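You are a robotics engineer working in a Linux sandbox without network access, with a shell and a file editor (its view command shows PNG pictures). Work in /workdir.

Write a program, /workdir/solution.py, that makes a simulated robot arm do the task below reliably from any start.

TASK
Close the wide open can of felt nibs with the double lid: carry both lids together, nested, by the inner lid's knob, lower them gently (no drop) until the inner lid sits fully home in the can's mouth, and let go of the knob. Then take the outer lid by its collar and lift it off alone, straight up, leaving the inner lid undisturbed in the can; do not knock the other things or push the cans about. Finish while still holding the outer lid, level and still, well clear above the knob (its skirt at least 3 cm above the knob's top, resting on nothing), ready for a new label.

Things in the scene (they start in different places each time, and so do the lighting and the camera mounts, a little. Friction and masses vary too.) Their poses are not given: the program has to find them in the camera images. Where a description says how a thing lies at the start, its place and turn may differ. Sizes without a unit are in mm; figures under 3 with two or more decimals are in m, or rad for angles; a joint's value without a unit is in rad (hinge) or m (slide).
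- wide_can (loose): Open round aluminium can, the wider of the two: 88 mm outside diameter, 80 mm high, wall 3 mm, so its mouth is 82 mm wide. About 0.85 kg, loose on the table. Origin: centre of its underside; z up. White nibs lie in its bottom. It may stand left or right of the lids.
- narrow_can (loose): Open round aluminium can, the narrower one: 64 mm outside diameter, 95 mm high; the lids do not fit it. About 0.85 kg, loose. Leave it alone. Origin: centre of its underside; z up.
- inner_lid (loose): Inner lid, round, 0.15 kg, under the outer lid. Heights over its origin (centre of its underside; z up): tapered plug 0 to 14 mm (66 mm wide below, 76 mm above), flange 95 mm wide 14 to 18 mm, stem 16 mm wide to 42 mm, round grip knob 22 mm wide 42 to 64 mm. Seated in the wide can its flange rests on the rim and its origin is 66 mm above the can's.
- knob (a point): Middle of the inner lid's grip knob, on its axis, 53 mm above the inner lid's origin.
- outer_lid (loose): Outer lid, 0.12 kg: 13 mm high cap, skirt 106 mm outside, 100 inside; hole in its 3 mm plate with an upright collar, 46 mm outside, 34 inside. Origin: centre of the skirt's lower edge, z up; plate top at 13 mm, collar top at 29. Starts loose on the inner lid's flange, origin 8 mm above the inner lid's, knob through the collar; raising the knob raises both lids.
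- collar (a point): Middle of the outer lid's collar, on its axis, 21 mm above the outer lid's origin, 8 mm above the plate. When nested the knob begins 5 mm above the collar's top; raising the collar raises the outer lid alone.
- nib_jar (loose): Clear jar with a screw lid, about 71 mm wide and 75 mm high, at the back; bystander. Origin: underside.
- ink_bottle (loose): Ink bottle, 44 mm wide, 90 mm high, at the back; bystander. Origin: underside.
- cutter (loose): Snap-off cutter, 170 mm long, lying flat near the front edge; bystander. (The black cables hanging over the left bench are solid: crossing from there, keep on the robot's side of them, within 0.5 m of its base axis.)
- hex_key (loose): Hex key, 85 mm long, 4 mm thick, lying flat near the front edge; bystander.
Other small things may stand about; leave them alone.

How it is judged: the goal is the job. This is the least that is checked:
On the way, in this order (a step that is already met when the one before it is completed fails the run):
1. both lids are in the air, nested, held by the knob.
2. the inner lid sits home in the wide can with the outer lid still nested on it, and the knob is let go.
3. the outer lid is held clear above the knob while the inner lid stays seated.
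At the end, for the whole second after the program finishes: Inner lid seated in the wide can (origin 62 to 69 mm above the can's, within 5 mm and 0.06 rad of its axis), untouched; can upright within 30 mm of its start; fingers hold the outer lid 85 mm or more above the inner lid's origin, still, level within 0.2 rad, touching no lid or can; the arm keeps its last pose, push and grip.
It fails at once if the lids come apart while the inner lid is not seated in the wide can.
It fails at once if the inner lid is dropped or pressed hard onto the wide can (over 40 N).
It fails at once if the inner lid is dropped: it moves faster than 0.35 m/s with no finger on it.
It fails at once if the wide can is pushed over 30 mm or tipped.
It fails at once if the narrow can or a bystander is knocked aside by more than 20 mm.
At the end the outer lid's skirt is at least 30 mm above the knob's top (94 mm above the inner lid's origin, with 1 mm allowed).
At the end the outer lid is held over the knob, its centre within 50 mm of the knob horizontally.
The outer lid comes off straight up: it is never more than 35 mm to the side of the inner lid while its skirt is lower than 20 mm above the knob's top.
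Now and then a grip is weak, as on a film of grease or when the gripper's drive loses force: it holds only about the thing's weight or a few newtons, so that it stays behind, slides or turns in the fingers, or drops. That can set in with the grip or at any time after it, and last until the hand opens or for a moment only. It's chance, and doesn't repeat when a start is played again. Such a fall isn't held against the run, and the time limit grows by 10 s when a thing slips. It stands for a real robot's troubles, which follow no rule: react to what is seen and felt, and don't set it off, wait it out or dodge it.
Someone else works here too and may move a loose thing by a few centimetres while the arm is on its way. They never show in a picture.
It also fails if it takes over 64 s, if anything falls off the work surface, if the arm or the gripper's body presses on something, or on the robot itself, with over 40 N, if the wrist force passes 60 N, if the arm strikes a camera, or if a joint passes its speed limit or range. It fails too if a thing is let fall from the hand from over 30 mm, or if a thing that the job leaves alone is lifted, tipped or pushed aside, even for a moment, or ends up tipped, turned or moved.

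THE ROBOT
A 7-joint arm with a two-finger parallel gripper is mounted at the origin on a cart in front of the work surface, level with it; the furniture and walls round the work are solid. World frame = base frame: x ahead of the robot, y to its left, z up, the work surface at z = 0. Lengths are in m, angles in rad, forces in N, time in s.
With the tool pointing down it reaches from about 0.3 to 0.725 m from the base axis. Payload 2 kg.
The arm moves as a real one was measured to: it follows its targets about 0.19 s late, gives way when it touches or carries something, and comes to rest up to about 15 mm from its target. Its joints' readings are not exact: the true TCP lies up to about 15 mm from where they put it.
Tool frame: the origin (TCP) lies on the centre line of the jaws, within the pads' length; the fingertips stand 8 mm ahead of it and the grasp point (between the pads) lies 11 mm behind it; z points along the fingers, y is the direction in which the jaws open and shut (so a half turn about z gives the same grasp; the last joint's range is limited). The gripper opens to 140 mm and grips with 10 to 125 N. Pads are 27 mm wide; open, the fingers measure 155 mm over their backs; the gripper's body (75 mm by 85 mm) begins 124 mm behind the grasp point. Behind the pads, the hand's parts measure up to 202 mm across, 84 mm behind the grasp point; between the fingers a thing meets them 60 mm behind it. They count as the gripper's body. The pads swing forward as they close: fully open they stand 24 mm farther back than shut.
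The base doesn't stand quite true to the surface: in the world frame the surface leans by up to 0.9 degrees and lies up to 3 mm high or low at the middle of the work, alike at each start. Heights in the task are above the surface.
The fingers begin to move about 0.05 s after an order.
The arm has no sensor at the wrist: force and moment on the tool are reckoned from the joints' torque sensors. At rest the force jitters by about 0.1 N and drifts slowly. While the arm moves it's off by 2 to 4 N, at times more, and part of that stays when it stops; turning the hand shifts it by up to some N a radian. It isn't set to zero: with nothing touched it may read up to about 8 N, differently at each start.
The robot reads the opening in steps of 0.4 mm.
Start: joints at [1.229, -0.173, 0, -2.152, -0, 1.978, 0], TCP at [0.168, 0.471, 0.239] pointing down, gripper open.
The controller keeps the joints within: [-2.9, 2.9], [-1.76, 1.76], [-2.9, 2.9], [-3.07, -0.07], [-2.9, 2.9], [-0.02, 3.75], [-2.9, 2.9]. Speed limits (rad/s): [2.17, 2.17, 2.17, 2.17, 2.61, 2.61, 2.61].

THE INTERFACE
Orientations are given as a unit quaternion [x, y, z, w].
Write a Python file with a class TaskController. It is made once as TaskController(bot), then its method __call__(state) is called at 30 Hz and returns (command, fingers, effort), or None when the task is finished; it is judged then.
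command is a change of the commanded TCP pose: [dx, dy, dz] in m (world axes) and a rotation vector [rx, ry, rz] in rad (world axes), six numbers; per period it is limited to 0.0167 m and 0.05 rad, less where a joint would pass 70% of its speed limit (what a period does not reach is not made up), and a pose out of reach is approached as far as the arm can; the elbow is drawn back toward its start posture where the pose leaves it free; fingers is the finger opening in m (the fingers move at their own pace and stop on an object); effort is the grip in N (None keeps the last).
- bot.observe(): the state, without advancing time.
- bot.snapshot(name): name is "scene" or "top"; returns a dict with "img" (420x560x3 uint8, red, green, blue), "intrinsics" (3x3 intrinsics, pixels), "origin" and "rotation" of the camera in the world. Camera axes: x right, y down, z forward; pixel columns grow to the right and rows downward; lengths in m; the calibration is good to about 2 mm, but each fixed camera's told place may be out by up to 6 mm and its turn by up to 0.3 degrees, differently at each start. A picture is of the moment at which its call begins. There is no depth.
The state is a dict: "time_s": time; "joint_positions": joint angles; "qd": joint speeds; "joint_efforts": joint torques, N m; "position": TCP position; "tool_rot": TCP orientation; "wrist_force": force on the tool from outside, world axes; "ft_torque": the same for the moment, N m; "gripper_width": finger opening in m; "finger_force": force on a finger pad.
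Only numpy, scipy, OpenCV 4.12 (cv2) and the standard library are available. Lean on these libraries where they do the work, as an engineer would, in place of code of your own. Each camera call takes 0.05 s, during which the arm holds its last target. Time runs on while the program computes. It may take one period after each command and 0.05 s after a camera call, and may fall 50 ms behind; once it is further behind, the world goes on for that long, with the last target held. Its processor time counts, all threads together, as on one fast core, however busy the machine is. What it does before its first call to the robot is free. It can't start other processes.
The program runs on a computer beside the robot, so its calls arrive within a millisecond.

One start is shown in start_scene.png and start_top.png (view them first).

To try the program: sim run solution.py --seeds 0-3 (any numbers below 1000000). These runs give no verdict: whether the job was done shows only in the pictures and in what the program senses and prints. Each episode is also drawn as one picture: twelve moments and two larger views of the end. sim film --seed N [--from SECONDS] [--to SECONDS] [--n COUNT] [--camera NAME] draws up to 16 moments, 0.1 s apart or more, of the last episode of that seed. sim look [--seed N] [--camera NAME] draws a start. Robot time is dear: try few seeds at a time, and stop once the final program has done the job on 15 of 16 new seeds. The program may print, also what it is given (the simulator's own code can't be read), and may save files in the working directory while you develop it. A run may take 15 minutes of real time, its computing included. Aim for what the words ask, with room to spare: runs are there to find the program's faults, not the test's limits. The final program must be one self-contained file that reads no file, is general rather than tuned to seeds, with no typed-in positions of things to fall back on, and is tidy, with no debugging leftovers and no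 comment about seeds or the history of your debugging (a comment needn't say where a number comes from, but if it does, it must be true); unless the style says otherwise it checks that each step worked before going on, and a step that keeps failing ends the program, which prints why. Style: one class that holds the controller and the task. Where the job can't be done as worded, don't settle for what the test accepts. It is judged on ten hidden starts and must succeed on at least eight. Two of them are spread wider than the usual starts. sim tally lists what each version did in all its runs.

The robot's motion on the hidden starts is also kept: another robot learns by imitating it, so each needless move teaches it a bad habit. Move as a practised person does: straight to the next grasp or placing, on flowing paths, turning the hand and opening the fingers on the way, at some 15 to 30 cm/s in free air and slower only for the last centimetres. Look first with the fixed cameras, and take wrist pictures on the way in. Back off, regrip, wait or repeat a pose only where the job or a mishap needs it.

View /workdir/start_scene.png

View /workdir/start_top.png

```bash
cd /workdir; ls -la; sim --help; sim run --help; sim look --help; sim film --help; nproc; python3 -c "import numpy,scipy,cv2;print(numpy.__version__,scipy.__version__,cv2.__version__)"
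```

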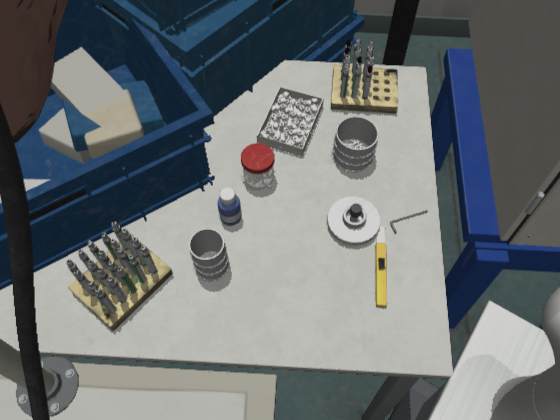

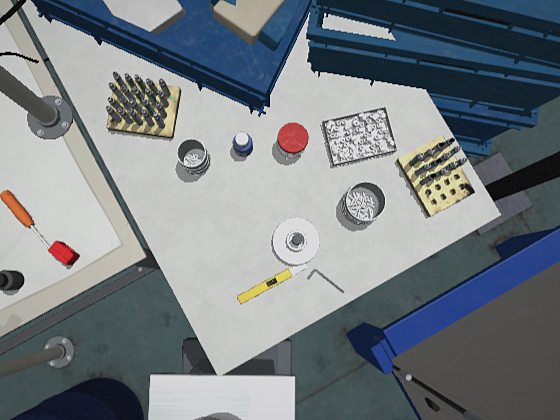

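```text
total 652
drwxr-xr-x  3 agent agent   4096 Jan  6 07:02 .
drwxr-xr-x 23 root  root    4096 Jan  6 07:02 ..
drwxr-xr-x  2 agent agent   4096 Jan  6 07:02 pics
-rw-r--r--  1 agent agent 281662 Jan  1  1970 start_scene.png
-rw-r--r--  1 agent agent 370272 Jan  1  1970 start_top.png
usage: sim [-h] {run,look,film,tally} ...

positional arguments:
  {run,look,film,tally}

options:
  -h, --help            show this help message and exit
usage: sim run [-h] [--seeds SEEDS] [--film] program

positional arguments:
  program

options:
  -h, --help     show this help message and exit
  --seeds SEEDS
  --film
usage: sim look [-h] [--seed SEED] [--camera CAMERA]

options:
  -h, --help       show this help message and exit
  --seed SEED
  --camera CAMERA
usage: sim film [-h] [--seed SEED] [--from START] [--to STOP] [--n N]
                [--camera CAMERA]

options:
  -h, --help       show this help message and exit
  --seed SEED
  --from START
  --to STOP
  --n N
  --camera CAMERA
4
2.3.5 1.16.1 4.12.0
```

```bash
cd /workdir; mkdir -p data; cat > probe.py <<'E'
import numpy as np, pickle, time, os
class TaskController:
    def __init__(s,bot):
        s.bot=bot
        d={n:bot.snapshot(n) for n in("scene","top")}
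        d['state']=bot.observe()
        k=len(os.listdir('data'))
        pickle.dump(d,open('data/p%d_%d.pkl'%(k,int(d['top']['img'].sum())%10000),'wb'))
        for n in("scene","top"): print(n,{k:v for k,v in d[n].items() if k!='img'})
        print(d['state'])
    def __call__(s,st): return None
E
sim run probe.py --seeds 0-1; ls data pics; sim look --seed 2; sim look --seed 3 --camera top; sim tally
```

```text
seed 0: ran (1.4 s)
  peaks (forces smoothed over 0.04 s; joint_speed as a share of its limit): {'wrist_N': 0.06, 'joint_speed': 0.0}
  printed:
    scene {'intrinsics': array([[563.07152987,   0.        , 291.29876741],
           [  0.        , 563.07152987, 208.08589268],
           [  0.        ,   0.        ,   1.        ]]), 'origin': array([0.24813178, 0.35683283, 1.00071907]), 'rotation': array([-0.23053117,  0.93747699, -0.25197392,  0.06709255])}
    top {'intrinsics': array([[599.79417391,   0.        , 282.60450132],
           [  0.        , 599.79417391, 203.98995141],
           [  0.        ,   0.        ,   1.        ]]), 'origin': array([ 0.35106971, -0.0828634 ,  1.36532455]), 'rotation': array([ 0.706326  , -0.70403491,  0.05496606, -0.04916457])}
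    {'time_s': 0.1, 'joint_positions': array([ 1.22901154e+00, -1.72653473e-01, -2.26186948e-06, -2.15142159e+00,
            1.85800208e-05,  1.97829377e+00,  1.16165919e-05]), 'qd': array([ 0.00071503,  0.00107301, -0.00160503, -0.0006106 ,  0.00085407,
           -0.00036983, -0.00045365]), 'joint_efforts': array([  1.06587453, -28.1863217 ,   0.82194769,  25.25057258,
             1.17779567,   1.95523412,  -0.1697031 ]), 'position': array([0.16759371, 0.47111691, 0.238945  ]), 'tool_rot': array([ 8.17064589e-01,  5.76546096e-01, -1.98814410e-04,  1.29618370e-04]), 'wrist_force': array([ 2.9321694 ,  3.44963121, -5.75768976]), 'ft_torque': array([ 0.43779573, -0.76691869, -0.24646765]), 'finger_force': 0.0, 'gripper_width': 0.140049}
seed 1: ran (1.4 s)
  peaks (forces smoothed over 0.04 s; joint_speed as a share of its limit): {'wrist_N': 0.06, 'joint_speed': 0.0}
  printed:
    scene {'intrinsics': array([[563.07152987,   0.        , 291.29876741],
           [  0.        , 563.07152987, 208.08589268],
           [  0.        ,   0.        ,   1.        ]]), 'origin': array([0.26430245, 0.37523421, 1.00327444]), 'rotation': array([-0.26519635,  0.92819492, -0.25087394,  0.07202328])}
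    top {'intrinsics': array([[599.79417391,   0.        , 282.60450132],
           [  0.        , 599.79417391, 203.98995141],
           [  0.        ,   0.        ,   1.        ]]), 'origin': array([ 0.35084668, -0.09358217,  1.36090854]), 'rotation': array([-0.6991908 ,  0.7122672 , -0.04759623,  0.03927176])}
    {'time_s': 0.1, 'joint_positions': array([ 1.22902279e+00, -1.72643369e-01, -3.20455991e-06, -2.15144616e+00,
            2.09349872e-05,  1.97830554e+00, -9.49390076e-06]), 'qd': array([ 5.32837279e-04, -1.86995331e-04, -3.12192715e-05, -6.44697682e-04,
           -8.53743934e-04,  2.91389626e-04, -6.94718819e-04]), 'joint_efforts': array([  1.06725761, -25.70432343,   0.89969676,  25.76789307,
             0.68857398,   3.45196361,  -0.21464953]), 'position': array([0.16758579, 0.47111207, 0.23892936]), 'tool_rot': array([ 8.17055795e-01,  5.76558554e-01, -2.08838950e-04,  1.35268628e-04]), 'wrist_force': array([ 0.04551328, -4.88149197, -1.48606776]), 'ft_torque': array([-0.2239813 ,  0.07366228, -0.22764331]), 'finger_force': 0.0, 'gripper_width': 0.140049}
2 run
data:
p0_2989.pkl
p1_368.pkl

pics:
picture: /workdir/pics/look_1.png
picture: /workdir/pics/look_2.png
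version 1, probe.py: 2 runs, on seeds 0-1; peak wrist force 0 N, highest fall 0 mm, largest shift of a thing to be left alone 0 mm
The program as it stands hasn't run.
```

View /workdir/pics/look_1.png

View /workdir/pics/look_2.png

```bash
cd /workdir; ls -la . pics; python3 -c "
import pickle,cv2,glob,numpy as np
r=[]
for f in sorted(glob.glob('data/*.pkl')):
    d=pickle.load(open(f,'rb')); r.append(np.hstack([d[n]['img'][...,::-1] for n in('scene','top')]))
cv2.imwrite('v.png',cv2.resize(np.vstack(r),None,fx=1.7,fy=1.7,interpolation=cv2.INTER_CUBIC))"
```

View /workdir/v.png

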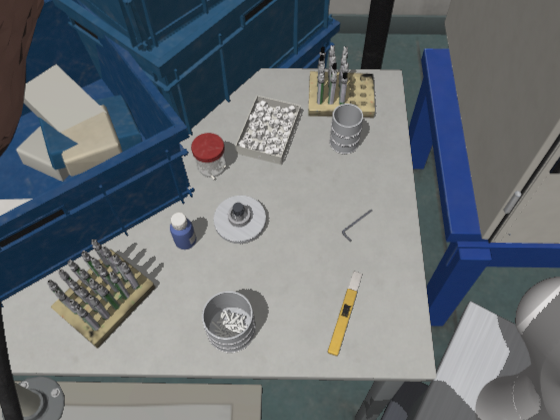

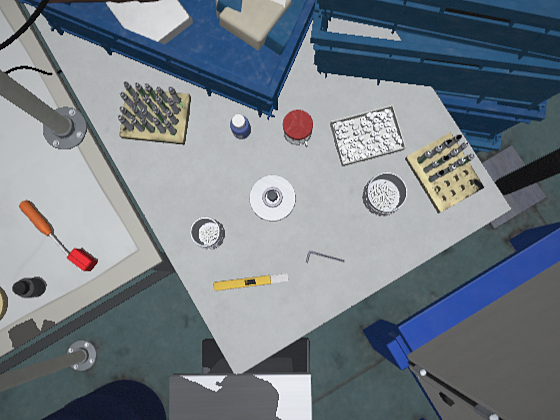

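```text
.:
total 660
drwxr-xr-x  4 agent agent   4096 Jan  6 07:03 .
drwxr-xr-x 23 root  root    4096 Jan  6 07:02 ..
drwxr-xr-x  2 agent agent   4096 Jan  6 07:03 data
drwxr-xr-x  2 agent agent   4096 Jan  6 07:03 pics
-rw-r--r--  1 agent agent    458 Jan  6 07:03 probe.py
-rw-r--r--  1 agent agent 281662 Jan  1  1970 start_scene.png
-rw-r--r--  1 agent agent 370272 Jan  1  1970 start_top.png

pics:
total 644
drwxr-xr-x 2 agent agent   4096 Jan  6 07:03 .
drwxr-xr-x 4 agent agent   4096 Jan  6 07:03 ..
-rw-r--r-- 1 agent agent 281481 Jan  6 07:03 look_1.png
-rw-r--r-- 1 agent agent 364923 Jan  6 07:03 look_2.png
```

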